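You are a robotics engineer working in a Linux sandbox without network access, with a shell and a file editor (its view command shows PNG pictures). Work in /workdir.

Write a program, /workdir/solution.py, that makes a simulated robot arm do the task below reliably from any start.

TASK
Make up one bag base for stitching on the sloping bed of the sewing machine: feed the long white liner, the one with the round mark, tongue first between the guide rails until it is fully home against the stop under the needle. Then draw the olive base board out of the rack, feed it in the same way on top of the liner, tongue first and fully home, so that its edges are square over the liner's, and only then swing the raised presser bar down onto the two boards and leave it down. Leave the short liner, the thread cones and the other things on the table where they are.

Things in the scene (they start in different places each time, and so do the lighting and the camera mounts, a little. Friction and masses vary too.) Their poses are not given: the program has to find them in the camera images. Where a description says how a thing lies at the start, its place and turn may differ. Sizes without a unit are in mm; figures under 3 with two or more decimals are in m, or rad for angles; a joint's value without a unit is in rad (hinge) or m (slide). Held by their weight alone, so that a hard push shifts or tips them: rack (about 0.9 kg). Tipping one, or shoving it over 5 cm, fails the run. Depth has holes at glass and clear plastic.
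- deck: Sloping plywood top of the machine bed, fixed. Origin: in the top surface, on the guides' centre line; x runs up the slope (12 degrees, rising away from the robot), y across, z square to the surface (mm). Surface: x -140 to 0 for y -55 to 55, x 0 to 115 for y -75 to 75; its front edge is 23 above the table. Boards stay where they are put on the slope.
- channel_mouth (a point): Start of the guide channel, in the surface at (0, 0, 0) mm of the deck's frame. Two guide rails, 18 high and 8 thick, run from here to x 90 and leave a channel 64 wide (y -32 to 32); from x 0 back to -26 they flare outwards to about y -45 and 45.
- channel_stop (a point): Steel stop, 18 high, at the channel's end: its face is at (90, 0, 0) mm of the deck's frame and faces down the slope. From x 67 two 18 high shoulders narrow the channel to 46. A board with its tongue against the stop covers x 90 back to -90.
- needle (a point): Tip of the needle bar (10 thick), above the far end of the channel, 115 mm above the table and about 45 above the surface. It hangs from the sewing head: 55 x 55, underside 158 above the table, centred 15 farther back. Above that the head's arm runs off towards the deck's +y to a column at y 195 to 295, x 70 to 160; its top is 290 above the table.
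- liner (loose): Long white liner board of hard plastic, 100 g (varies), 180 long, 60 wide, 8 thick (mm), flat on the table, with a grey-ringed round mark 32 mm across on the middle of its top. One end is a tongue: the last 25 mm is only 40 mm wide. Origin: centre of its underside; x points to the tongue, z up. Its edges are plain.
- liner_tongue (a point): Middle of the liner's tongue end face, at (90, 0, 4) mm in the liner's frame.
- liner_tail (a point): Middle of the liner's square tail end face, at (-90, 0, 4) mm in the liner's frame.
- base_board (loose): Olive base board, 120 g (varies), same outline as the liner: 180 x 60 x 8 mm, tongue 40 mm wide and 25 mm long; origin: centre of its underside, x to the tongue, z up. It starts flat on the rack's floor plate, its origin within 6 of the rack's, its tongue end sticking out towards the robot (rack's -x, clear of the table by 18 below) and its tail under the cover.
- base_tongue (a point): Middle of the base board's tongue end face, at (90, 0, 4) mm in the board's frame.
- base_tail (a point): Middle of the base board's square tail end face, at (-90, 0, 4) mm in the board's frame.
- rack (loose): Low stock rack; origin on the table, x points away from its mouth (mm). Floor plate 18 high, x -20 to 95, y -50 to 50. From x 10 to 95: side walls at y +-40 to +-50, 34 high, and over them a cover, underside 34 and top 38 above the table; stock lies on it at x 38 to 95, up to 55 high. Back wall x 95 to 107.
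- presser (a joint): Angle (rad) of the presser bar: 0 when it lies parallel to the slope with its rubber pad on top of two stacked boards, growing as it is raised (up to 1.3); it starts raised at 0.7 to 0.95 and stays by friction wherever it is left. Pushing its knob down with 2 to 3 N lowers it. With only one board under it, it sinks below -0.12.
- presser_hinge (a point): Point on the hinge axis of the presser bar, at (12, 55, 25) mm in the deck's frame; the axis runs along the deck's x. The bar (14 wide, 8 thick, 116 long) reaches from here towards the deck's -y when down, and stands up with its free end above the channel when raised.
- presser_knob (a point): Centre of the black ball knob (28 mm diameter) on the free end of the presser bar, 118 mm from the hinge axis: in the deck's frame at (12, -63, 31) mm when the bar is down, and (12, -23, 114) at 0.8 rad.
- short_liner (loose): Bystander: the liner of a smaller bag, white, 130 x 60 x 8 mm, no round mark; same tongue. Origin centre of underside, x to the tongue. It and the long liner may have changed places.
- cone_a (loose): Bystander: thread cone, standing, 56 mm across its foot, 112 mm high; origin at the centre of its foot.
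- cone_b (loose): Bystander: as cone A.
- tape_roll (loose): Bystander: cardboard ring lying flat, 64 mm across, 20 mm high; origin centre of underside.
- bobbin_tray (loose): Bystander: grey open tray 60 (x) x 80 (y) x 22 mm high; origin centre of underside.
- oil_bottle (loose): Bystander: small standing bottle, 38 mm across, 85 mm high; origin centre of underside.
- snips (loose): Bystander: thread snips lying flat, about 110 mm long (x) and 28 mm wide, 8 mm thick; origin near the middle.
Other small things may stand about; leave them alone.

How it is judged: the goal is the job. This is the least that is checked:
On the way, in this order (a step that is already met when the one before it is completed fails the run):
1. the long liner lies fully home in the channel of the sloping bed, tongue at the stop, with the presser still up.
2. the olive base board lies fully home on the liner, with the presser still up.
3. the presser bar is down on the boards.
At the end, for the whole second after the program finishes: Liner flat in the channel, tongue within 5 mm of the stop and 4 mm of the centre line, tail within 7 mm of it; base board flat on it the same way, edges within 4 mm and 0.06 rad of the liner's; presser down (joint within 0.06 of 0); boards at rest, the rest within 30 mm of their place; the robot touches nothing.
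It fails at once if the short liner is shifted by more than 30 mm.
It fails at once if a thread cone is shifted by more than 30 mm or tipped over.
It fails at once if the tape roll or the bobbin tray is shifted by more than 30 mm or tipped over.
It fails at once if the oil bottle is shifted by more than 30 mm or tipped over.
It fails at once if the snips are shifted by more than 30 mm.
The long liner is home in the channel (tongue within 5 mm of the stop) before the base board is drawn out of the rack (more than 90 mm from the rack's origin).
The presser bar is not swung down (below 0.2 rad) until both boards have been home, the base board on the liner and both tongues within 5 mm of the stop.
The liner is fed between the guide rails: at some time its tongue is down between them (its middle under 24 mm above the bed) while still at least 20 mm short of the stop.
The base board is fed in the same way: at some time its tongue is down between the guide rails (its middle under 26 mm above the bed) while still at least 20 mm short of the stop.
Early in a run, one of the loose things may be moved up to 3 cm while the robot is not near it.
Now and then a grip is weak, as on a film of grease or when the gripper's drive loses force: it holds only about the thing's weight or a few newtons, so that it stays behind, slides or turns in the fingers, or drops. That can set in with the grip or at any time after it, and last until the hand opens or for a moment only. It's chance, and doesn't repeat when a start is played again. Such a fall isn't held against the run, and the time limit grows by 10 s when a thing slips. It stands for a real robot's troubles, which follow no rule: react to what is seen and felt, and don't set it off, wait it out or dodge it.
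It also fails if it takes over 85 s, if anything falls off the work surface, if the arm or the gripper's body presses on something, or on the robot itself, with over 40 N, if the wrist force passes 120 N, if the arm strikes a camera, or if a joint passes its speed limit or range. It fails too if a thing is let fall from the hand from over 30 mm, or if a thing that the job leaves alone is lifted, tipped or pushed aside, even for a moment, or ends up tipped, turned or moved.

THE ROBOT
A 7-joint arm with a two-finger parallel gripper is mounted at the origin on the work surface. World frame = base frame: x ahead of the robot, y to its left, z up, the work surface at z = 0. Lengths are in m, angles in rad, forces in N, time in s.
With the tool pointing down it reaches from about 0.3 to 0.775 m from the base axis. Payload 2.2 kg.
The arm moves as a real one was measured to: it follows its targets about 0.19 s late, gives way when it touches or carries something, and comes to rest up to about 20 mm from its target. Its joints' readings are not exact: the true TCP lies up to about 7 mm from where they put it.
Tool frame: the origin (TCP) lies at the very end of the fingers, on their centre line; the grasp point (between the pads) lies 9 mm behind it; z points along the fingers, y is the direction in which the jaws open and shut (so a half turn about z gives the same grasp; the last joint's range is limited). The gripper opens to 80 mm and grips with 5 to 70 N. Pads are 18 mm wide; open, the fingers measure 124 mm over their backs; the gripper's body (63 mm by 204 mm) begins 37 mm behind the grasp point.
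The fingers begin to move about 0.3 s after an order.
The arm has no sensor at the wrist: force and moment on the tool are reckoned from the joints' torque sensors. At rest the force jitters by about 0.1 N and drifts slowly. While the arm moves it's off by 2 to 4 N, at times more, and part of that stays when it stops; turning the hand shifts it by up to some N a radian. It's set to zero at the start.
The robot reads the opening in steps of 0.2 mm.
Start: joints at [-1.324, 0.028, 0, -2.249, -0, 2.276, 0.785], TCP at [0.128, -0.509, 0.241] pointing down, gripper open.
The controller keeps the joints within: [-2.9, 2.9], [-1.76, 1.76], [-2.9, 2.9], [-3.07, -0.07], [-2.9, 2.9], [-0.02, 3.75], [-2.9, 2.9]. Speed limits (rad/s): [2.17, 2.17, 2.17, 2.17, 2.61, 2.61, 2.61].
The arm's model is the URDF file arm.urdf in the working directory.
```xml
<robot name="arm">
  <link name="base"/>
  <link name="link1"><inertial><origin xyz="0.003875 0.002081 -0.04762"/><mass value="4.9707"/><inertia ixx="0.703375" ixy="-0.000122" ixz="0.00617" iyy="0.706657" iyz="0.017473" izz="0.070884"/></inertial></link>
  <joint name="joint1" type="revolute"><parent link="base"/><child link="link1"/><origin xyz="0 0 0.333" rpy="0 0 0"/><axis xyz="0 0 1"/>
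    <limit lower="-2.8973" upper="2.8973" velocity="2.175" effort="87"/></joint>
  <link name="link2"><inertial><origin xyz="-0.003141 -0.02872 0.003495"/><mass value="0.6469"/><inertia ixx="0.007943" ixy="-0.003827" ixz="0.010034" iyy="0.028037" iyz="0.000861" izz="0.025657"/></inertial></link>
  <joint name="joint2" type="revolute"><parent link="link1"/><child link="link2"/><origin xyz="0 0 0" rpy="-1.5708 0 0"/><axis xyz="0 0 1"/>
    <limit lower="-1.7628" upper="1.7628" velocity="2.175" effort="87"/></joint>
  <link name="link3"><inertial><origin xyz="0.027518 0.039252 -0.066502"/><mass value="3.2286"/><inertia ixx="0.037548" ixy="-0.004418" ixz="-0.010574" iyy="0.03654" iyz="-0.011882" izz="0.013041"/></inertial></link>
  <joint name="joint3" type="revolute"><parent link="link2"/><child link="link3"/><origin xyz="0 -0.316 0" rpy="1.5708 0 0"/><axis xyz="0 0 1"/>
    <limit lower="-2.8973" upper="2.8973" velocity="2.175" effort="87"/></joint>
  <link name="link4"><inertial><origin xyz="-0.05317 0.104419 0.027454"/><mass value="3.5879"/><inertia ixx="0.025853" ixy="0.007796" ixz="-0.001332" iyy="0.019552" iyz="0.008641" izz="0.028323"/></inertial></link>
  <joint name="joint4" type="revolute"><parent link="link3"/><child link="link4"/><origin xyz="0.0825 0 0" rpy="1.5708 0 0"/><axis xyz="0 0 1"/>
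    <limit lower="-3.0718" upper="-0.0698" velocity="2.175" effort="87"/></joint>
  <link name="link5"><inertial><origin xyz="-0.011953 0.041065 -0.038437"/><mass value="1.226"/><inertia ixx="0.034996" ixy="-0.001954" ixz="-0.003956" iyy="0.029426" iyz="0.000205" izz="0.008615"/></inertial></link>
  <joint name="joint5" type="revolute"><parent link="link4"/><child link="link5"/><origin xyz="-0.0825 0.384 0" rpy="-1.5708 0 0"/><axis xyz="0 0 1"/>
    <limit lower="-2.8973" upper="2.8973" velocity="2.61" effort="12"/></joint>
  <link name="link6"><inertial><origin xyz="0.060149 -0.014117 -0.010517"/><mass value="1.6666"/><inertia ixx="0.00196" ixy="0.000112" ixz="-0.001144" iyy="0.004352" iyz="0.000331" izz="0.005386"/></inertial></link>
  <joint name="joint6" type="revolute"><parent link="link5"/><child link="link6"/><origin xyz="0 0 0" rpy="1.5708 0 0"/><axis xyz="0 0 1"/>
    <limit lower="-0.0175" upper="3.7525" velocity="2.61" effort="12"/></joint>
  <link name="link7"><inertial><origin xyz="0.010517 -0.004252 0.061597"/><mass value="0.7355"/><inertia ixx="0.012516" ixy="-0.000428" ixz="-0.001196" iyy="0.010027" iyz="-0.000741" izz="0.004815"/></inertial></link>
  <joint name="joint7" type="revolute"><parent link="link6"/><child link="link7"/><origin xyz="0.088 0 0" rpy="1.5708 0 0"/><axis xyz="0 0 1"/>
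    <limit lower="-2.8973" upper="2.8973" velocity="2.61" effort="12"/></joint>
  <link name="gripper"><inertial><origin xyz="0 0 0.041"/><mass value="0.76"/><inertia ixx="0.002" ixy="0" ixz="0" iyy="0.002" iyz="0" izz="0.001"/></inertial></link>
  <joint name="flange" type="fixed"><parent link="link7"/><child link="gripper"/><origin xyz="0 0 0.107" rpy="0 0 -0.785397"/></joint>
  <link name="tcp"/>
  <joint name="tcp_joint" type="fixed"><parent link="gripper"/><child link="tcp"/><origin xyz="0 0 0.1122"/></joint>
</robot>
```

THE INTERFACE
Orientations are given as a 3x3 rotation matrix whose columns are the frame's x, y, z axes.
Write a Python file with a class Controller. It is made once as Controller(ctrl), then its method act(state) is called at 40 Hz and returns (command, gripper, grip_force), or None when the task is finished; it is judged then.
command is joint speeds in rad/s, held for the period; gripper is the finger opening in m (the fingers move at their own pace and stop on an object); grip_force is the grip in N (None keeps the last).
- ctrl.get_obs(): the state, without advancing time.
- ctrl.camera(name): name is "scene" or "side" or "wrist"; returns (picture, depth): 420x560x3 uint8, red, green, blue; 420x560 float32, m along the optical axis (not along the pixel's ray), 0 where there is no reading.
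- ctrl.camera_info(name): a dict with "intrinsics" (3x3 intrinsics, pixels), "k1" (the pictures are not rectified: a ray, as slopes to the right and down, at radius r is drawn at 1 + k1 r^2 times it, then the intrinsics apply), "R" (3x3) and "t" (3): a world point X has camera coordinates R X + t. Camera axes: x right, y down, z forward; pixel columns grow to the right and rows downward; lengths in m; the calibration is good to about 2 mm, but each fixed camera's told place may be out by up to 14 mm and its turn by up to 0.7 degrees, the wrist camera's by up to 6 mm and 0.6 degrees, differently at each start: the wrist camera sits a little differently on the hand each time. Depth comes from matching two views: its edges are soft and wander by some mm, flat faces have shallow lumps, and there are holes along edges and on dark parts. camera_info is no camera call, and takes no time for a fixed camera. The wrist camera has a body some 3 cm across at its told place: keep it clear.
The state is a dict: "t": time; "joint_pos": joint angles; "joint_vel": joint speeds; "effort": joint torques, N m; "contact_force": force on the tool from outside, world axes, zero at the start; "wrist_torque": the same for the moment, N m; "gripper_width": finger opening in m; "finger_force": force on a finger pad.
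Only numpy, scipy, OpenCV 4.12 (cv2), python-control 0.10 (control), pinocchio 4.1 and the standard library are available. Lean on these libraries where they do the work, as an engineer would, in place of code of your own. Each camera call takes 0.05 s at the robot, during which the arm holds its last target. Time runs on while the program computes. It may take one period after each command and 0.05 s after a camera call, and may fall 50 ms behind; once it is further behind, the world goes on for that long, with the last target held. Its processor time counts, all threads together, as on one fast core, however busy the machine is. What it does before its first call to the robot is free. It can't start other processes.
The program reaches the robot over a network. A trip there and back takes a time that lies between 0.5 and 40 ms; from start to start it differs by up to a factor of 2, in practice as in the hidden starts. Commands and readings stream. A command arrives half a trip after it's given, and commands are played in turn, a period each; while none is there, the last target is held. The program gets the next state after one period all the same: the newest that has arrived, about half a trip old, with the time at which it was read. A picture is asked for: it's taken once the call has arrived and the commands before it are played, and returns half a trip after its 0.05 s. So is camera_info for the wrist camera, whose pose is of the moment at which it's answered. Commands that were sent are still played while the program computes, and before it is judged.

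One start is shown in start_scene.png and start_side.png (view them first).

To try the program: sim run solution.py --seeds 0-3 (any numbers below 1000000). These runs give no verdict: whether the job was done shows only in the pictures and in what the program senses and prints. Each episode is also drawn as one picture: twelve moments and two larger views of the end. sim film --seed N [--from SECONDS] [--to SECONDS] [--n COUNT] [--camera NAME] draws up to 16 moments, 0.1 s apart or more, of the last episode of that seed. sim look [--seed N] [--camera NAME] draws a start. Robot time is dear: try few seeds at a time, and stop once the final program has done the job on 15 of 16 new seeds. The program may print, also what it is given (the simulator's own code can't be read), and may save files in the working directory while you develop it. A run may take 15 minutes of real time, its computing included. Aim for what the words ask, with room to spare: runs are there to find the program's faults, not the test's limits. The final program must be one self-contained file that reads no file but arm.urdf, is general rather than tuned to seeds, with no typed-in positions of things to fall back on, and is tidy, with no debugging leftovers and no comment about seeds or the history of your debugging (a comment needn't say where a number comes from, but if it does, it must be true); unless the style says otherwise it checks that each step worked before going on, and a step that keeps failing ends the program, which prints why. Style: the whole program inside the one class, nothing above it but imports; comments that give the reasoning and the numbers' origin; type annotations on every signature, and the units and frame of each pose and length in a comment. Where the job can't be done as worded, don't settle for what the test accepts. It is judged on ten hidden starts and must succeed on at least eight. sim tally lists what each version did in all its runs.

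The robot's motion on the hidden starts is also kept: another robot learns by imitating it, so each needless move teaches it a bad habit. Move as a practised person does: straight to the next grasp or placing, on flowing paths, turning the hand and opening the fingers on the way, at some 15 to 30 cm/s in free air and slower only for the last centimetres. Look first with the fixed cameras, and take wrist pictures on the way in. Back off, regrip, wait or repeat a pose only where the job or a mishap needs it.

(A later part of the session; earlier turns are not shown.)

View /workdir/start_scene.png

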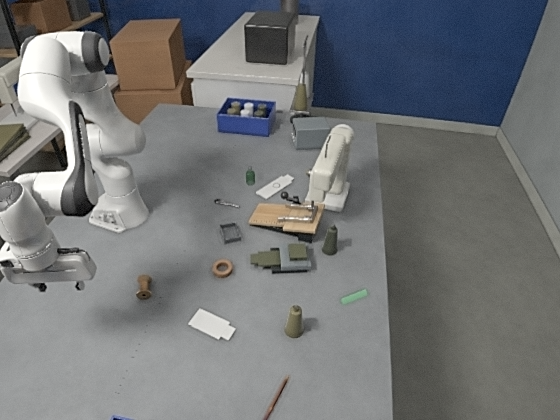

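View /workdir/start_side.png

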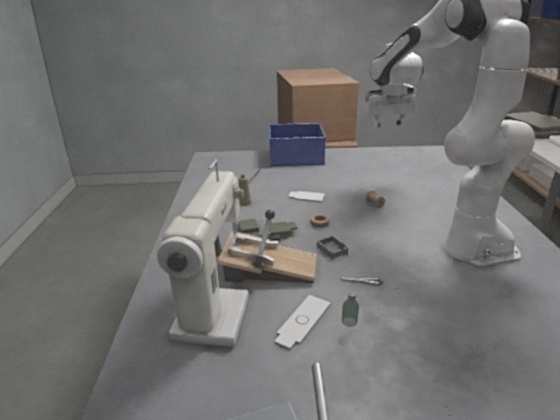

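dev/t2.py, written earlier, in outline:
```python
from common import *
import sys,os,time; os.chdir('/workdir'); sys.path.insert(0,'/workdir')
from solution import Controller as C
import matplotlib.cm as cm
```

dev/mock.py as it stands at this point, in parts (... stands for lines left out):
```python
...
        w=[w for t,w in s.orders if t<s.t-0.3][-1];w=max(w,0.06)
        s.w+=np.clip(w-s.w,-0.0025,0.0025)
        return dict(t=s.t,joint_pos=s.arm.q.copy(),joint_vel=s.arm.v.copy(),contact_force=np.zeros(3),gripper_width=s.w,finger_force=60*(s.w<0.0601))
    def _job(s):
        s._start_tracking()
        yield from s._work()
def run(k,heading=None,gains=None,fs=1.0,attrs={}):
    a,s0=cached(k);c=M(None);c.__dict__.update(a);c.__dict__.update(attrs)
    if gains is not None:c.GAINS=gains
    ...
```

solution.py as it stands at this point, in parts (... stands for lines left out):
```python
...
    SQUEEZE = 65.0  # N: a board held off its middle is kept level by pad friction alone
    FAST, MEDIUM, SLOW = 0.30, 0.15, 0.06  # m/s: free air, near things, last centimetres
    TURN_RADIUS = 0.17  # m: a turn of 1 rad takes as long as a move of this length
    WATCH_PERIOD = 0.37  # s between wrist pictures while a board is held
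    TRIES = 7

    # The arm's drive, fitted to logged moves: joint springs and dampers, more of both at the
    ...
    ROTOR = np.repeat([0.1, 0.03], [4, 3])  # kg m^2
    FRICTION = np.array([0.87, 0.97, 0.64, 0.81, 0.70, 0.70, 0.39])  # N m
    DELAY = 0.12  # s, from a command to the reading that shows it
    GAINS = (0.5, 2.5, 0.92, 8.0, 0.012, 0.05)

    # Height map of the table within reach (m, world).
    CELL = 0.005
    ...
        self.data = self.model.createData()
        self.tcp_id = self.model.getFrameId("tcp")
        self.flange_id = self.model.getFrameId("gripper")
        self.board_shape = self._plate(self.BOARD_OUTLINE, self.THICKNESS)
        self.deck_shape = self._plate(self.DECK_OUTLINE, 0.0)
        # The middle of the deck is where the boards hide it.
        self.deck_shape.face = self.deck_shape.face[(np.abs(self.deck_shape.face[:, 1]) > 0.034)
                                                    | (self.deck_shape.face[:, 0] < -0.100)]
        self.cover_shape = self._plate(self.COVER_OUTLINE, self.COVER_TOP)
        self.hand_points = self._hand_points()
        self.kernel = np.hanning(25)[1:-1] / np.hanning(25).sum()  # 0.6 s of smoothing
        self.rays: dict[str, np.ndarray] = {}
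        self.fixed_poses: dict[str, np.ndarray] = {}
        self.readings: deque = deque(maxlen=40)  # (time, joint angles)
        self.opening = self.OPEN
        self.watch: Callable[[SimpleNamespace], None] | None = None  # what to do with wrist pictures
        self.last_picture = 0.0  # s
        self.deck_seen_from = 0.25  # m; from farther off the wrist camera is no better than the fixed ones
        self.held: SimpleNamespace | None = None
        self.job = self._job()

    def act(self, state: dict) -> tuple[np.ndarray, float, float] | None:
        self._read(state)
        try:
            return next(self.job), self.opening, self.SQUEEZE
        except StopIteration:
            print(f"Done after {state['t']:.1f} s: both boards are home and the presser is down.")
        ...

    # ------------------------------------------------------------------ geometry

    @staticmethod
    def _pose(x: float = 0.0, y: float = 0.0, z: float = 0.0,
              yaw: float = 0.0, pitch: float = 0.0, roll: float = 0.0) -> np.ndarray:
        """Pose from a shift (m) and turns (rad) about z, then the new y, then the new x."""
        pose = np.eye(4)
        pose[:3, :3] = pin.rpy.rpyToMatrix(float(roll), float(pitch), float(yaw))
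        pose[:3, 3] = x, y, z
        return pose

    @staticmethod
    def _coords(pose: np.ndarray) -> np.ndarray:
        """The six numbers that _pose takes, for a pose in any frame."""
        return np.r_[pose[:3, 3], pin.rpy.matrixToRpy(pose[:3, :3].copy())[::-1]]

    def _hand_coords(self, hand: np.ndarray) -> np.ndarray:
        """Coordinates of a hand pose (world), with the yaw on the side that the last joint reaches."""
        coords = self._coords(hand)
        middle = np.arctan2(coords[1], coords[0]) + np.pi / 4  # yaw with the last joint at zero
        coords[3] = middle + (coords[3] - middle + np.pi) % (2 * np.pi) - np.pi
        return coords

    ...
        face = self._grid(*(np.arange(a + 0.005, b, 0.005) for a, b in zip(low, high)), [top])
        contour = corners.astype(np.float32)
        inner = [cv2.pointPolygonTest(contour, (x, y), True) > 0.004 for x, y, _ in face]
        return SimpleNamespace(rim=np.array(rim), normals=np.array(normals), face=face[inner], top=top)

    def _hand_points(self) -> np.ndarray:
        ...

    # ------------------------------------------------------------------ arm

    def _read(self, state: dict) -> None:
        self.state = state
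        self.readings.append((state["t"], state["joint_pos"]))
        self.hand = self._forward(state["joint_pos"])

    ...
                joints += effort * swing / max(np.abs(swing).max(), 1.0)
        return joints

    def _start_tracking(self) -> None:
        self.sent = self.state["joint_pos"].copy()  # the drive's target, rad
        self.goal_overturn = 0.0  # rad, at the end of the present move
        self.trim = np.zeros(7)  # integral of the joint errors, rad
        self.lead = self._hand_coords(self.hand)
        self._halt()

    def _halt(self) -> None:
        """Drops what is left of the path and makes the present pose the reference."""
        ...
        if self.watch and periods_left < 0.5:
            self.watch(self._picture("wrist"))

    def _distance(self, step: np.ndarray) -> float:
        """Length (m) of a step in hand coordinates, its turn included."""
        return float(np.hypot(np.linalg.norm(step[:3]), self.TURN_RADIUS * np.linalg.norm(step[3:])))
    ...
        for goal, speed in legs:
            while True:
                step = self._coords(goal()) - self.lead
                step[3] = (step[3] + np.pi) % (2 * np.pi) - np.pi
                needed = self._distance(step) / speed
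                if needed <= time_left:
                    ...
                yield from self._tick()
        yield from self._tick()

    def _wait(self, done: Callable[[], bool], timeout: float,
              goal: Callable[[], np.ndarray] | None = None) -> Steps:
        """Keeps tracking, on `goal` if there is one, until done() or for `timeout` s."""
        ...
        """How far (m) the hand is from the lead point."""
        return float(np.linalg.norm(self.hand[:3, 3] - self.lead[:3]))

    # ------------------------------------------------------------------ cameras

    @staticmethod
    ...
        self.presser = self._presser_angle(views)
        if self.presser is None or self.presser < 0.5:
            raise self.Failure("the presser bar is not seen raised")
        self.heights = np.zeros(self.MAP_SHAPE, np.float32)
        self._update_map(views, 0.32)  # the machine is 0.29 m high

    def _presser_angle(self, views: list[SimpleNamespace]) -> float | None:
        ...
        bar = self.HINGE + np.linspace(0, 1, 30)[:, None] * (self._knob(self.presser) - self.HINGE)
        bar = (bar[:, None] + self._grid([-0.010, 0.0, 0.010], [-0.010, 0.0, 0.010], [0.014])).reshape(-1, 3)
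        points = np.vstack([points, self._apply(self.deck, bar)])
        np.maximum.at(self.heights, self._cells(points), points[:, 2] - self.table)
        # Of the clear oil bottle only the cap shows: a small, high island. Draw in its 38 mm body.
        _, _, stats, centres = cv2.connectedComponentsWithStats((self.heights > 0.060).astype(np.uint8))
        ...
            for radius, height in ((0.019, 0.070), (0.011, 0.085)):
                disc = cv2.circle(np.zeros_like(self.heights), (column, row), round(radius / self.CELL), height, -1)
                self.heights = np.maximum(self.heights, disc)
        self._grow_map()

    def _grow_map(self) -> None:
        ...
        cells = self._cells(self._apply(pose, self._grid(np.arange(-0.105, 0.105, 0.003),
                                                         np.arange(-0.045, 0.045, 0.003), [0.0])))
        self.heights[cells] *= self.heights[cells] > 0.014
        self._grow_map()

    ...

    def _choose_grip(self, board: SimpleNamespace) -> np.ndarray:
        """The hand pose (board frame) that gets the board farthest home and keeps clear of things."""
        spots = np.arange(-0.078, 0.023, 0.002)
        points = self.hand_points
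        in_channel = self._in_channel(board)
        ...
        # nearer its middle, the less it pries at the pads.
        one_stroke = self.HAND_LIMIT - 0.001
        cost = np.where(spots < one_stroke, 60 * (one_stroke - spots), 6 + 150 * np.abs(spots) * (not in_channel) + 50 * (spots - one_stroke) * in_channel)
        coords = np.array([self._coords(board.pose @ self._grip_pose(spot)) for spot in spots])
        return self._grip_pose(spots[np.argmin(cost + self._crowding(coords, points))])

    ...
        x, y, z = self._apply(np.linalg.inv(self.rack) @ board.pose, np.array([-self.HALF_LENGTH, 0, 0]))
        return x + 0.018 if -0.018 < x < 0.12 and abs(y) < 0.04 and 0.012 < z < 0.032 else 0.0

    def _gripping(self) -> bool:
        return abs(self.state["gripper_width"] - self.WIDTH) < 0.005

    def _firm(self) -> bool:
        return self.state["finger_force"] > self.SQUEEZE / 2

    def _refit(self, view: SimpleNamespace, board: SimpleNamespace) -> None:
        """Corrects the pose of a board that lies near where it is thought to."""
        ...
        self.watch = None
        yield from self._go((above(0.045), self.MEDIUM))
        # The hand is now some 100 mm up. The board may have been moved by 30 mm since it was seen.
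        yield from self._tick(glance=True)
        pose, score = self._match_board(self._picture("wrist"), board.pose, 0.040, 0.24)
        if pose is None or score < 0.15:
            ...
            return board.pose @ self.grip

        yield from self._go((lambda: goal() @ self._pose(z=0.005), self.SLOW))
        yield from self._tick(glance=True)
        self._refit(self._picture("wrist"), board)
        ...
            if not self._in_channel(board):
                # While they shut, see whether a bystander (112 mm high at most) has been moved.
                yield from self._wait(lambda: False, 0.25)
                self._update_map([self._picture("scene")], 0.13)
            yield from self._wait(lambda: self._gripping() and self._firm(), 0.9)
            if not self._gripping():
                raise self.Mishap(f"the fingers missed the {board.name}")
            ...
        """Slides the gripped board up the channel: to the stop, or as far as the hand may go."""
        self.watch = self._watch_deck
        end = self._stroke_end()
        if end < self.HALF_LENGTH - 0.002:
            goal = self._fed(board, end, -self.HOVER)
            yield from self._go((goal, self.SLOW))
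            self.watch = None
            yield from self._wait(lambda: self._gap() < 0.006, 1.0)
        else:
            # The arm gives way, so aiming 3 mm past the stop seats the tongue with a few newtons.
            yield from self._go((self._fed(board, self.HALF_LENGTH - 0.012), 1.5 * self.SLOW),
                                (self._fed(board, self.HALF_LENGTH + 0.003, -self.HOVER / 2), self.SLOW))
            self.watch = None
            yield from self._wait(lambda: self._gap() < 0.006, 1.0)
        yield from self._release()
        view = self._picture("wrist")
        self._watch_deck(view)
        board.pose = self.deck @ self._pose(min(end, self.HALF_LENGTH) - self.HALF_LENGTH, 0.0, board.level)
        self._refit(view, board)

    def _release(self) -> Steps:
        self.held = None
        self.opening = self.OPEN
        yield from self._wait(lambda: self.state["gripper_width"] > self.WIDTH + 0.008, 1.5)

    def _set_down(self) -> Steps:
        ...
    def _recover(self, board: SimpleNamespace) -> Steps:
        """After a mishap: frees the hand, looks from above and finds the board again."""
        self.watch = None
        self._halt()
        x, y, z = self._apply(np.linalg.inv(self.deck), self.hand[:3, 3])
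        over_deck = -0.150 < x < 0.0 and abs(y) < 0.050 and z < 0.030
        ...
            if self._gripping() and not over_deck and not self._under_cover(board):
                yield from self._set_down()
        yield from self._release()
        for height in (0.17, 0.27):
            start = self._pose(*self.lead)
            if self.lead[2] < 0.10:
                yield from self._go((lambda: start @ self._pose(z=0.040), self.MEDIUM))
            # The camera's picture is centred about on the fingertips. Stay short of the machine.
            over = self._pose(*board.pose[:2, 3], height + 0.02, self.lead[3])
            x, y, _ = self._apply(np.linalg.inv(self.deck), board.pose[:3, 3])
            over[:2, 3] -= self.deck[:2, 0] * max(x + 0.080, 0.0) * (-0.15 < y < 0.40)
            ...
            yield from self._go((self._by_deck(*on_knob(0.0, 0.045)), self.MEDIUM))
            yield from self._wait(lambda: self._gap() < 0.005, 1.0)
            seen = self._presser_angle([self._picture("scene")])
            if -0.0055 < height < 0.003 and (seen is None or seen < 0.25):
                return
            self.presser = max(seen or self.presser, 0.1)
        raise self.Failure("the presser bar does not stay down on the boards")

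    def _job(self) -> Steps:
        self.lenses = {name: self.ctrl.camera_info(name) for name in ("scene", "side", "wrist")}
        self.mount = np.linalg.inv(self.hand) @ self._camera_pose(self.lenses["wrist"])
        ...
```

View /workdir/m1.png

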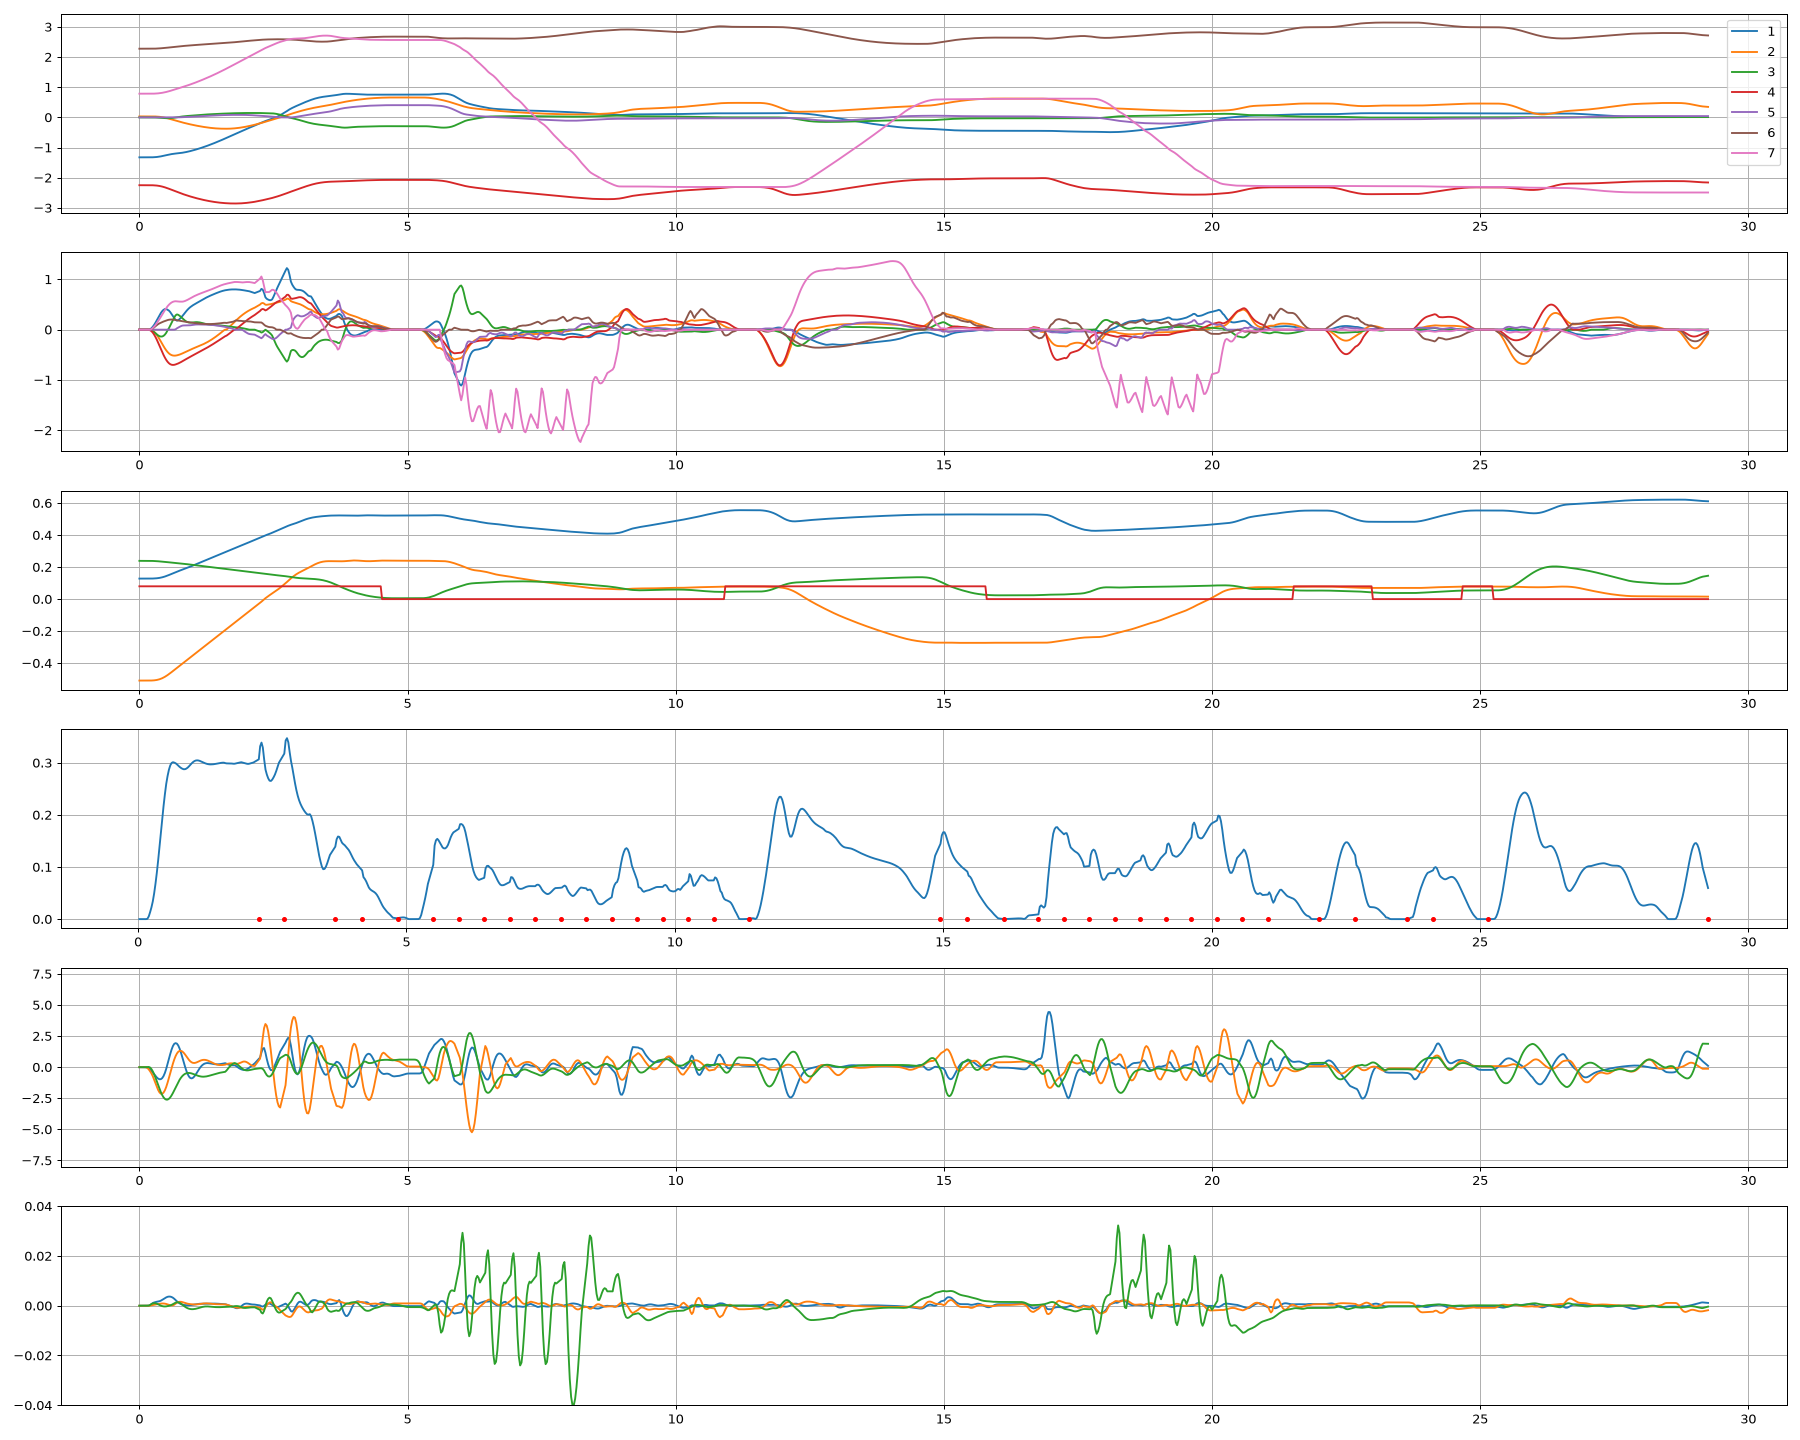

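```bash
cd /workdir; python3 - <<'E'
s=open('solution.py').read()
def rep(a,b):
    global s
    assert s.count(a)==1,(s.count(a),a)
    s=s.replace(a,b)
def between(a,b,new):
    global s
    i=s.index(a);j=s.index(b,i) if b else len(s);s=s[:i]+new+s[j:]
rep('''    GAINS = (0.5, 2.5, 0.92, 8.0, 0.012, 0.05)
''','''    # Feedback on the joint errors, tuned on that fit: proportional, integral (1/s), derivative (s).
    KP, KI, KD = 0.5, 2.5, 0.05
    FORCE_LIMIT = 25.0  # N: well over what the job needs, well under the 40 N that the arm may press
''')
rep("    TRIES = 7\n","    TRIES = 7  # grips on one board, the usual ones included\n")
between("        self.board_shape = self._plate","    def act(",'''        self.board_shape = self._plate(self.BOARD_OUTLINE, self.THICKNESS)
        self.cover_shape = self._plate(self.COVER_OUTLINE, self.COVER_TOP)
        self.deck_shape = self._plate(self.DECK_OUTLINE, 0.0)
        x, y, _ = self.deck_shape.face.T  # leave out the part that the boards will hide
        self.deck_shape.face = self.deck_shape.face[(x < -0.100) | (np.abs(y) > 0.034)]
        self.hand_points = self._hand_points()
        self.kernel = np.hanning(25)[1:-1] / np.hanning(25).sum()  # 0.6 s of smoothing
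        self.rays: dict[str, np.ndarray] = {}  # each pixel's ray at depth 1, camera frame
        self.fixed_poses: dict[str, np.ndarray] = {}  # the fixed cameras' corrected poses, world
        self.readings: deque = deque(maxlen=40)  # (time in s, joint angles in rad)
        self.heights = np.zeros(self.MAP_SHAPE, np.float32)  # m above the table
        self.opening = self.OPEN  # m, as ordered
        self.held: SimpleNamespace | None = None  # the board in the hand
        self.grip = np.eye(4)  # the hand's pose on the board that is being handled, board frame
        self.watch: Callable[[SimpleNamespace], None] | None = None  # takes wrist pictures on the move
        self.last_picture = 0.0  # s
        self.deck_seen_from = self.DECK_SIGHT  # m, for the present estimate of the deck
        self.goal_overturn = 0.0  # rad, at the end of the present move
        self.trim = np.zeros(7)  # rad, integral term of the drive's target
        self.job = self._job()

''')
rep("    WATCH_PERIOD = 0.37  # s between wrist pictures while a board is held\n","    WATCH_PERIOD = 0.35  # s between wrist pictures on the move\n    DECK_SIGHT = 0.25  # m: the wrist camera is used on the deck from within this distance\n")
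rep("face=face[inner], top=top)","face=face[inner])")
rep('''    def _read(self, state: dict) -> None:
''','''    def _read(self, state: dict) -> None:
        """Keeps a state; `hand` is the hand's pose (world) as the joints tell it."""
''')
between("    def _start_tracking","    def _distance(self",'''    def _halt(self, yaw: float) -> None:
        """Drops what is left of the path and makes the pose that the arm is reaching the reference.

        `lead`, `reference` and `trail` hold hand coordinates (world); their yaw stays near `yaw` rad.
        """
        self.joints_ref = self.state["joint_pos"] + self.DELAY * self.state["joint_vel"]
        self.speeds_ref = np.zeros(7)
        self.lead = self._coords(self._forward(self.joints_ref))
        self.lead[3] = yaw + self._wrap(self.lead[3] - yaw)
        self.reference = self.lead.copy()
        self.trail = deque([self.lead.copy()] * len(self.kernel), maxlen=len(self.kernel))
        self.clock = self.state["t"] - self.DT  # s, the time that the reference belongs to
        self.plan: deque = deque([(self.clock, np.r_[self.joints_ref, self.speeds_ref])], maxlen=20)
        self.calm_force, self.touch = self.state["contact_force"].copy(), np.zeros(3)  # N, world

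    def _advance(self) -> np.ndarray:
        """Moves the reference on by a period; returns its joint accelerations (rad/s^2)."""
        self.trail.append(self.lead.copy())
        previous, self.reference = self.reference, self.kernel @ np.array(self.trail)
        # The elbow moves only while the hand does, so that it never disturbs a hand at rest.
        effort = 2.5 * self._distance(self.reference - previous)
        overturn = max(self.goal_overturn, self._overturn(self.reference), key=abs)
        joints = self._inverse(self._pose(*self.reference), self.joints_ref, overturn, effort)
        speeds = (joints - self.joints_ref) / self.DT
        accelerations = (speeds - self.speeds_ref) / self.DT
        self.joints_ref, self.speeds_ref = joints, speeds
        return accelerations

    def _drive_target(self, accelerations: np.ndarray) -> np.ndarray:
        """The target (rad) that stretches the drive's springs enough to keep the arm on the reference."""
        due = self._joints_at(self.plan, self.state["t"] - self.DELAY)
        error, speed_error = due[:7] - self.state["joint_pos"], due[7:] - self.state["joint_vel"]
        jacobian = pin.computeFrameJacobian(self.model, self.data, self.joints_ref, self.flange_id,
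                                            pin.LOCAL_WORLD_ALIGNED)
        spring = np.diag(self.JOINT_SPRING) + jacobian.T * self.FLANGE_SPRING @ jacobian
        damper = np.diag(self.JOINT_DAMPER) + jacobian.T * self.FLANGE_DAMPER @ jacobian
        inertia = pin.crba(self.model, self.data, self.joints_ref) + np.diag(self.ROTOR)
        # Friction is met in the direction that a joint ought to go, and a little short, or it hunts.
        friction = 0.92 * self.FRICTION * np.tanh((self.speeds_ref + 8.0 * error) / 0.012)
        stretch = np.linalg.solve(spring, damper @ self.speeds_ref + inertia @ accelerations + friction)
        # The integral is bounded, which bounds the force when the hand is held up.
        self.trim = np.clip(self.trim + self.KI * self.DT * np.clip(error, -0.01, 0.01), -0.035, 0.035)
        return self.joints_ref + stretch + self.KP * error + self.KD * speed_error + self.trim

    def _tick(self, before_picture: bool = False) -> Steps:
        """One period: steers the arm along the reference, feels for trouble and keeps watch.

        The target is held during a camera call. So that the arm does not falter, the target is sent
        ahead by half the call's time before it, and the missed periods are made up after it.
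        """
        now = self.state["t"]
        accelerations = self._advance()
        self.clock = max(self.clock + self.DT, now - 4 * self.DT)
        missed = self.clock < now - self.DT / 2
        self.clock = self.clock if missed else now
        self.plan.append((self.clock, np.r_[self.joints_ref, self.speeds_ref]))
        if missed:
            return
        watching = (self.watch is not None and now - self.last_picture >= self.WATCH_PERIOD
                    and (self.held is not None or self._deck_distance(self.hand) < self.DECK_SIGHT))
        target = self._drive_target(accelerations) + 0.04 * self.speeds_ref * (before_picture or watching)
        target = np.clip(target, self.model.lowerPositionLimit + 0.03, self.model.upperPositionLimit - 0.03)
        limit = 0.88 * self.model.velocityLimit
        command = np.clip((target - self.sent) / self.DT, -limit, limit)
        self.sent += command * self.DT
        yield command
        self._feel()
        if watching:
            self.watch(self._picture("wrist"))

    def _feel(self) -> None:
        """Raises a Mishap if the board has left the fingers or the hand has run into something."""
        if self.held and not self._gripping():
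            raise self.Mishap(f"the {self.held.name} slid out of the fingers")
        # The force reading wanders by several N; a touch is a departure from its recent mean.
        self.calm_force += 0.02 * (self.state["contact_force"] - self.calm_force)
        self.touch += 0.5 * (self.state["contact_force"] - self.calm_force - self.touch)
        if np.linalg.norm(self.touch) > self.FORCE_LIMIT:
            self.trim[:] = 0.0
            raise self.Mishap("the hand ran into something")

''')
rep('''    def _hand_coords(self''','''    @staticmethod
    def _wrap(angle: float) -> float:
        """The same angle between -pi and pi rad."""
        return (angle + np.pi) % (2 * np.pi) - np.pi

    def _hand_coords(self''')
rep("middle + (coords[3] - middle + np.pi) % (2 * np.pi) - np.pi","middle + self._wrap(coords[3] - middle)")
rep("step[3] = (step[3] + np.pi) % (2 * np.pi) - np.pi","step[3] = self._wrap(step[3])")
between("    def _wait(self","    def _gap(",'''    def _wait(self, timeout: float, done: Callable[[], bool] | None = None) -> Steps:
        """Keeps tracking for `timeout` s, or until done() if that is sooner."""
        end = self.state["t"] + timeout
        while self.state["t"] < end and not (done and done()):
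            yield from self._tick()

    def _arrive(self, distance: float) -> Steps:
        """Lets the hand come within `distance` m of the lead point, unless something holds it up."""
        yield from self._wait(1.2, lambda: np.linalg.norm(self.hand[:3, 3] - self.lead[:3]) < distance)

''')
between("    def _gap(","    # ------------------------------------------------------------------ cameras","")
import re
s=re.sub(r"self\._wait\(lambda: self\._gap\(\) < ([0-9.]+), [0-9.]+\)",r"self._arrive(\1)",s)
s=re.sub(r"self\._wait\(lambda: False, ([0-9.]+)\)",r"self._wait(\1)",s)
rep("self._wait(lambda: self._gripping() and self._firm(), 0.9)","self._wait(0.9, lambda: self._gripping() and self._firm())")
rep('self._wait(lambda: self.state["gripper_width"] > self.WIDTH + 0.008, 1.5)','self._wait(1.5, lambda: self.state["gripper_width"] > self.WIDTH + 0.008)')
s=s.replace("glance=True","before_picture=True")
rep("        self._halt()\n        x, y, z","        self._halt(self.reference[3])\n        x, y, z")
rep("        self.heights = np.zeros(self.MAP_SHAPE, np.float32)\n        self._update_map","        self._update_map")
between("        np.maximum.at(self.heights","        self._grow_map()",'''        heights = np.zeros_like(self.heights)
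        np.maximum.at(heights, self._cells(points), points[:, 2] - self.table)
        # Of the clear oil bottle only the cap shows: a small, high island. Draw in its 38 mm body.
        _, _, stats, centres = cv2.connectedComponentsWithStats((heights > 0.060).astype(np.uint8))
        for column, row in np.rint(centres[stats[:, cv2.CC_STAT_AREA] < 30]).astype(int):
            for radius, top in ((0.019, 0.070), (0.011, 0.085)):
                disc = cv2.circle(np.zeros_like(heights), (column, row), round(radius / self.CELL), top, -1)
                heights = np.maximum(heights, disc)
        self.heights = np.maximum(self.heights, heights)
''')
between("        spots = np.arange(-0.078","        coords = np.array([self._coords(board.pose @ self._grip_pose(spot))",'''        spots = np.arange(-0.078, 0.023, 0.002)  # m, board x
        # One stroke takes the board home only from a grip behind HAND_LIMIT, and that is worth
        # six points of the hand coming within 20 mm of something.
        short = spots - (self.HAND_LIMIT - 0.001)  # m that the stroke falls short
        cost = np.where(short < 0, -60 * short, 6.0)
        # Beside rails and cover the map is too coarse for the fingers, so there the sheet's sizes count.
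        points = self.hand_points[self.hand_points[:, 2] > 0.040]
        if self._in_channel(board):
            cost += 50 * np.maximum(short, 0.0)
            cost += 1e4 * np.maximum(self._on_deck(board)[0] + spots - self.HAND_LIMIT + 0.002, 0.0)
        else:
            cost += 150 * np.abs(spots) * (short >= 0)  # near its middle it pries least at the pads
            if self._under_cover(board) > 0:
                # The cover starts at x = 10 mm; half a pad, the board's play and a margin make it -14.
                in_rack = self._apply(np.linalg.inv(self.rack) @ board.pose, self._grid(spots, [0.0], [0.0]))
                cost += 1e5 * np.maximum(in_rack[:, 0] + 0.0135, 0.0)
            else:
                points = self.hand_points
''')
rep('''    def _gripping(self) -> bool:
''','''    def _gripping(self) -> bool:
        """Whether the fingers are a board's width apart."""
''')
rep('''    def _firm(self) -> bool:
''','''    def _firm(self) -> bool:
        """Whether the pads press with most of the force that was ordered."""
''')
rep('''    def _release(self) -> Steps:
''','''    def _release(self) -> Steps:
        """Opens the fingers until they are clear of the board."""
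''')
between("        if end < self.HALF_LENGTH - 0.002:","        self._refit(view, board)\n\n    def _release",'''        if end < self.HALF_LENGTH - 0.002:
            yield from self._go((self._fed(board, end, -self.HOVER), self.SLOW))
        else:
            # The arm gives way, so aiming 3 mm past the stop seats the tongue with a few newtons.
            yield from self._go((self._fed(board, self.HALF_LENGTH - 0.012), 1.5 * self.SLOW),
                                (self._fed(board, self.HALF_LENGTH + 0.003, -self.HOVER / 2), self.SLOW))
        self.watch = None
        yield from self._arrive(0.006)  # the fingers take 0.3 s to start, time enough for the rest
        yield from self._release()
        view = self._picture("wrist")
        self._watch_deck(view)
        board.pose = self.deck @ self._pose(min(end, self.HALF_LENGTH) - self.HALF_LENGTH, 0.0, board.level)
''')
rep("        for height in (0.17, 0.27):","        for height in (0.19, 0.29):  # m; the second look takes in more of the table")
rep("height + 0.02,","height,")
rep("            if -0.0055 < height < 0.003 and","            # The rubber pad lets it sink some 2 mm; the job allows 7 mm either way.\n            if -0.0055 < height < 0.003 and")
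between("    def _job(self",None,'''    def _look_around(self) -> None:
        """Calibrates the cameras and finds everything, before the arm moves."""
        self.lenses = {name: self.ctrl.camera_info(name) for name in ("scene", "side", "wrist")}
        # The wrist camera's pose, hand frame.
        self.mount = np.linalg.inv(self.hand) @ self._camera_pose(self.lenses["wrist"])
        self._calibrate_wrist(self._picture("wrist"))
        self._survey([self._picture("scene"), self._picture("side")])
        self._read(self.ctrl.get_obs())

    def _job(self) -> Steps:
        """The liner, then the base board, then the presser; each is checked before the next."""
        self._look_around()
        self.sent = self.state["joint_pos"].copy()  # rad, the drive's target: the sum of the commands
        self._halt(self._hand_coords(self.hand)[3])
        try:
            yield from self._deliver(self.liner)
            # Back out from the presser before the hand turns.
            yield from self._go((self._by_deck(-0.070, 0.0, 0.030), self.MEDIUM),
                                (self._by_deck(-0.115, 0.0, 0.070), self.FAST))
            yield from self._deliver(self.base)
            yield from self._lower_presser()
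        except self.Mishap as mishap:
            raise self.Failure(str(mishap)) from mishap
''')
open('solution.py','w').write(s)
t=open('dev/mock.py').read()
t=t.replace("    def _job(s):\n        s._start_tracking()\n        yield from s._work()\n","    def _look_around(s): pass\n")
open('dev/mock.py','w').write(t)
E
cd dev; export OMP_NUM_THREADS=1; rm -f ../data/surv*; python3 mock.py 8; python3 - <<'E'
from t2 import *
for k in range(12):
    d=load(k);c=C(None);c._read(d['s'])
    v={n:c._view(n,*d[n]) for n in ('scene','side','wrist')};v['wrist'].hand=c.hand;c.mount=np.linalg.inv(c.hand)@v['wrist'].pose
    c._calibrate_wrist(v['wrist']);c._survey([v['scene'],v['side']]);o=[]
    for n in ('scene','side'):
        sh=np.arange(-.02,.021,.01)
        o+=[round(c._search(lambda at:c._match_liner(v[n],c.liner.pose,at),c._grid(sh,sh,[y]),.01,.12)[1],2) for y in (0,np.pi)]
        x=v[n];br=x.brightness-cv2.blur(x.brightness,(45,45))>0.1;P=c._candidates(x,.003,.014,np.arange(48)*np.pi/24,br);n0=len(P)//48;P=P[np.hypot(*(P[:,:2]-c.liner.pose[:2,3]).T)>0.1]
        o+=['other',round(c._search(lambda at:c._match_liner(x,c._pose(z=c.table),at),P,.01,.12)[1],2),n0,'|']
    print(k,*o,c._choose_grip(c.base)[0,3].round(3))
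E
sed -n 495,680p ../solution.py
```

```text
Done after 30.7 s: both boards are home and the presser is down.
0 0.93 0.78 other 0.56 625 | 0.96 0.82 other 0.55 400 | 0.014
1 0.98 0.85 other 0.63 625 | 0.89 0.76 other 0.67 409 | 0.014
2 0.83 0.75 other 0.64 625 | 0.97 0.81 other 0.61 407 | 0.016
3 0.99 0.86 other 0.54 625 | 0.81 0.66 other 0.55 543 | 0.014
4 0.98 0.83 other 0.53 625 | 0.85 0.74 other 0.56 512 | 0.014
5 0.91 0.78 other 0.59 625 | 0.96 0.8 other 0.53 379 | 0.014
6 0.96 0.83 other 0.56 625 | 0.98 0.85 other 0.55 625 | 0.014
7 0.98 0.85 other 0.64 625 | 0.83 0.72 other 0.58 455 | 0.014
8 0.98 0.83 other 0.5 489 | 0.78 0.71 other 0.55 425 | 0.014
9 0.92 0.77 other 0.61 625 | 0.95 0.81 other 0.46 318 | 0.014
10 0.99 0.84 other 0.55 625 | 0.81 0.7 other 0.55 333 | 0.014
11 0.99 0.86 other 0.53 625 | 0.84 0.68 other 0.56 483 | 0.014
        drop = (outer < -tolerance) * 1.0 - (np.abs(outer) < tolerance)
        return np.minimum(surface, drop).mean(axis=1) / 2 + (surface + drop).mean(axis=1) / 4

    def _match_liner(self, view: SimpleNamespace, frame: np.ndarray, places: np.ndarray) -> np.ndarray:
        """Scores places (x, y, yaw in `frame`) for the long liner: a bright outline and a dark ring.

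        Seen from a fixed camera, its 8 mm hardly stand out from the lumps in the depth.
        """
        around = np.linspace(0, 2 * np.pi, 12, endpoint=False)
        circle = np.c_[np.cos(around), np.sin(around), np.zeros(12)]
        mark = np.stack([0.006 * circle, 0.015 * circle]) + [0.0, 0.0, self.THICKNESS]
        score = np.zeros(len(places))
        for stencil, weight in ((self._stencil(self.board_shape, 0.005, 2), 0.85), (mark, 0.15)):
            inner, outer = (self._sample(view, view.brightness, frame, self._place(points, places))[0]
                            for points in stencil)
            score += weight * np.nan_to_num(np.tanh((inner - outer) / 0.15)).mean(axis=1)
        return score

    def _search(self, score: Callable[[np.ndarray], np.ndarray], places: np.ndarray,
                step: float, turn: float) -> tuple[np.ndarray, float]:
        """Best (x, y, yaw) and its score, from places spaced `step` m and `turn` rad, then finer."""
        scores = score(places)
        for _ in range(3):
            step, turn = step / 2, turn / 2
            around = self._grid(*([-size, 0.0, size] for size in (step, step, turn)))
            places = (places[np.argsort(scores)[-6:], None] + around).reshape(-1, 3)
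            scores = score(places)
        return places[np.argmax(scores)], float(scores.max())

    def _candidates(self, view: SimpleNamespace, low: float, high: float, yaws: np.ndarray,
                    where: np.ndarray | bool = True) -> np.ndarray:
        """Places (x, y, yaw; world), 10 mm apart, in reach and `low` to `high` m above the table."""
        cloud = self._cloud(view)
        height, reach = cloud[..., 2] - self.table, np.linalg.norm(cloud[..., :2], axis=-1)
        points = cloud[where & (low < height) & (height < high) & (0.3 < reach) & (reach < 0.8)]
        cells, counts = np.unique(np.round(points[:, 0] * 100) + 1j * np.round(points[:, 1] * 100),
                                  return_counts=True)
        cells = cells[np.argsort(counts)[-30000 // len(yaws):]]
        return np.array([(cell.real / 100, cell.imag / 100, yaw) for cell in cells for yaw in yaws]
                        ).reshape(-1, 3)

    def _survey(self, views: list[SimpleNamespace]) -> None:
        """Finds deck, presser, rack and liner with the fixed cameras, to about 10 mm."""
        table = self._pose(z=self.table)
        slope = self._pose(z=self.DECK_HEIGHT, pitch=-self.SLOPE)
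        deck_stencil = self._apply(slope, self._stencil(self.deck_shape, 0.007, 3))
        # The board lies in the rack tongue outwards; only the part before the cover shows.
        racked = self._pose(z=self.RACK_FLOOR, yaw=np.pi)
        board_stencil = self._apply(racked, self._stencil(self.board_shape, 0.006, 2))
        rack_stencil = np.hstack([board_stencil[:, board_stencil[0, :, 0] < -0.020],
                                  self._stencil(self.cover_shape, 0.006, 3)])
        away = np.arange(-0.9, 0.91, 0.12)  # deck and rack both face the robot
        found: dict[str, list] = {"deck": [], "rack": [], "liner": []}
        for view in views:
            self._level(view)
            view.brightness = np.log(view.colour.mean(axis=2, dtype=np.float32) + 1)
            wooden = self._wooden(view)
            bright = view.brightness - cv2.blur(view.brightness, (45, 45)) > 0.1
            for name, places, score in (
                    ("deck", self._candidates(view, 0.044, 0.064, away, wooden),
                     lambda at: self._match_relief(view, table, deck_stencil, 0.006, at)),
                    ("rack", self._candidates(view, 0.021, 0.036, away, ~wooden),
                     lambda at: self._match_relief(view, table, rack_stencil, 0.006, at)),
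                    ("liner", self._candidates(view, 0.003, 0.014, np.arange(48) * np.pi / 24, bright),
                     lambda at: self._match_liner(view, table, at))):
                found[name].append(self._search(score, places, 0.010, 0.12) if len(places)
                                   else (np.zeros(3), 0.0))
        # Each camera's told place is out in its own way. Both see the deck, so let them meet halfway.
        (first, _), (second, _) = found["deck"]
        half = (second - first) * [0.5, 0.5, 0.0]
        if np.linalg.norm(half) < 0.025:
            for index, shift in enumerate((half, -half)):
                views[index].pose[:2, 3] += shift[:2]
                for results in found.values():
                    results[index][0][:] += shift
        poses = {}
        for name, results in found.items():
            (x, y, yaw), score = max(results, key=lambda result: result[1])
            if score < 0.35:
                raise self.Failure(f"the fixed cameras do not show the {name}")
            poses[name] = self._pose(x, y, self.table, yaw)
        self.deck, self.rack = poses["deck"] @ slope, poses["rack"]
        # `level` is the height (m, deck frame) of a board's underside once it is in the channel.
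        self.liner = SimpleNamespace(name="liner", pose=poses["liner"], level=0.0)
        self.base = SimpleNamespace(name="base board", pose=self.rack @ racked, level=self.THICKNESS)
        self.presser = self._presser_angle(views)
        if self.presser is None or self.presser < 0.5:
            raise self.Failure("the presser bar is not seen raised")
        self._update_map(views, 0.32)  # the machine is 0.29 m high

    def _presser_angle(self, views: list[SimpleNamespace]) -> float | None:
        """The presser's joint angle (rad), from what is seen of the bar's outer end and its knob."""
        points = np.vstack([self._cloud(view)[self._smooth(view.depth, 0.04, 3)] for view in views])
        x, y, z = (self._apply(np.linalg.inv(self.deck), points) - self.HINGE).T
        angles = np.arctan2(z, -y)[(np.abs(x) < 0.016) & (np.abs(np.hypot(y, z) - 0.115) < 0.020) & (z > 0)]
        angles = angles[angles < 1.45]
        return float(np.median(angles) - self.KNOB_LEAD) if len(angles) >= 8 else None

    def _fit_face(self, view: SimpleNamespace, pose: np.ndarray, shape: SimpleNamespace) -> np.ndarray | None:
        """`pose` (world) raised and tilted onto the plate's face as seen; None if that is not within 6 mm."""
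        relief = self._relief(view, pose, shape.face)
        on = np.abs(relief) < 0.006
        for band in (0.003, 0.0015, 0.0015):
            if on.sum() < 20:
                return None
            centre = shape.face[on].mean(axis=0)
            rows = np.c_[shape.face[:, :2] - centre[:2], np.ones(len(relief))]
            a, b, c = self._damped_solve(rows[on], relief[on], [0.003, 0.003, 0.0])
            on = np.abs(rows @ [a, b, c] - relief) < band
        return pose @ self._pose(*centre + [0.0, 0.0, c], pitch=-a, roll=b) @ self._pose(*-centre)

    def _fit_rim(self, view: SimpleNamespace, pose: np.ndarray, shape: SimpleNamespace,
                 span: float) -> np.ndarray | None:
        """`pose` (world) slid and turned onto the drop at the plate's rim; None if not within `span` m.

        What the picture does not show, such as the place along a board whose ends are hidden, stays.
        """
        steps = np.arange(-span, span, 0.0005)
        relief = self._relief(view, pose, shape.rim[:, None] + steps[:, None] * shape.normals[:, None])
        on, off = np.abs(relief) < 0.002, relief < -0.004
        # An edge: on the face for 2 mm, then off it within 3 mm, which allows for a line of holes.
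        edge = on[:, :-10] & on[:, 4:-6] & ~on[:, 5:-5] & off[:, 10:]
        steps = steps[4:-6] + 0.00025
        offsets = steps[np.argmin(np.where(edge, np.abs(steps), np.inf), axis=1)]
        # Where the camera sees the side face, the 2 mm drop is drawn a little outside the rim.
        to_camera = (np.linalg.inv(pose) @ view.pose)[:3, 3] - shape.rim
        offsets -= 0.002 * np.maximum((to_camera * shape.normals).sum(axis=1) / to_camera[:, 2], 0.0)
        seen = good = edge.any(axis=1)
        for band in (0.004, 0.002, 0.001, 0.001):
            if good.sum() < 7:
                return None
            centre = shape.rim[good].mean(axis=0)
            rows = np.c_[shape.normals[:, :2], np.cross(shape.rim - centre, shape.normals)[:, 2]]
            x, y, yaw = self._damped_solve(rows[good], offsets[good], [0.05, 0.05, 0.004])
            good = seen & (np.abs(rows @ [x, y, yaw] - offsets) < band)
        return pose @ self._pose(*centre + [x, y, 0.0], yaw=yaw) @ self._pose(*-centre)

    def _fit(self, view: SimpleNamespace, pose: np.ndarray, shape: SimpleNamespace) -> np.ndarray | None:
        """Pose (world) of a plate within some 10 mm of `pose`, from wrist depth; None if not seen."""
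        for span in (0.014, 0.006):
            pose = self._fit_face(view, pose, shape)
            if pose is None or (pose := self._fit_rim(view, pose, shape, span)) is None:
                return None
        return pose

    @staticmethod
    def _damped_solve(rows: np.ndarray, values: np.ndarray, damping: list[float]) -> np.ndarray:
        """Least squares that leaves an unknown near zero if its column's rms is below its damping."""
        return np.linalg.solve(rows.T @ rows + len(rows) * np.diag(np.square(damping)), rows.T @ values)

    def _behind_tail(self, view: SimpleNamespace, pose: np.ndarray) -> np.ndarray:
        """Heights (m, board frame) of what is seen 4 mm behind the tail of a board at `pose` (world)."""
        return self._relief(view, pose, self._grid([-self.HALF_LENGTH - 0.004], np.linspace(-0.02, 0.02, 9), [0.0]))

    def _fit_board(self, view: SimpleNamespace, guess: np.ndarray) -> np.ndarray | None:
        """Like _fit, but None too if the board is shorter than it should be or goes on past its tail."""
        pose = self._fit(view, guess, self.board_shape)
        if pose is None or np.mean(self._relief(view, pose, self.board_shape.face) < -0.004) > 0.1:
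            return None
        return None if np.mean(np.abs(self._behind_tail(view, pose) - self.THICKNESS) < 0.002) > 0.6 else pose

    def _watch_deck(self, view: SimpleNamespace) -> None:
        """Corrects the deck's pose. The joints' errors cancel only near where a picture was taken,
        so a far view does not overrule a near one."""
        distance = self._deck_distance(view.hand)
        if distance < max(self.deck_seen_from + 0.03, 0.10):
            fitted = self._fit(view, self.deck, self.deck_shape)
            if fitted is not None:
                self.deck, self.deck_seen_from = fitted, distance

    def _deck_distance(self, hand: np.ndarray) -> float:
        """From a hand pose (world) to the middle of the deck's front part (m)."""
        return float(np.linalg.norm(hand[:3, 3] - self._apply(self.deck, np.array([-0.090, 0.0, 0.0]))))

    def _match_board(self, view: SimpleNamespace, guess: np.ndarray, reach: float,
                     turn: float) -> tuple[np.ndarray | None, float]:
        """A board's pose (world) and score, in the plane of `guess`, within `reach` m and `turn` rad.

        Where its ends are hidden, the heading nearer that of `guess` wins.
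        """
        shifts = np.arange(-reach, reach + 0.001, 0.010)
        places = self._grid(shifts, shifts, np.arange(-turn, turn + 0.01, 0.12))
        stencil = self._stencil(self.board_shape, 0.005, 2)
        (x, y, yaw), score = self._search(
            lambda at: self._match_relief(view, guess, stencil, 0.004, at) + 0.01 * np.cos(at[:, 2]),
            places, 0.010, 0.12)
```

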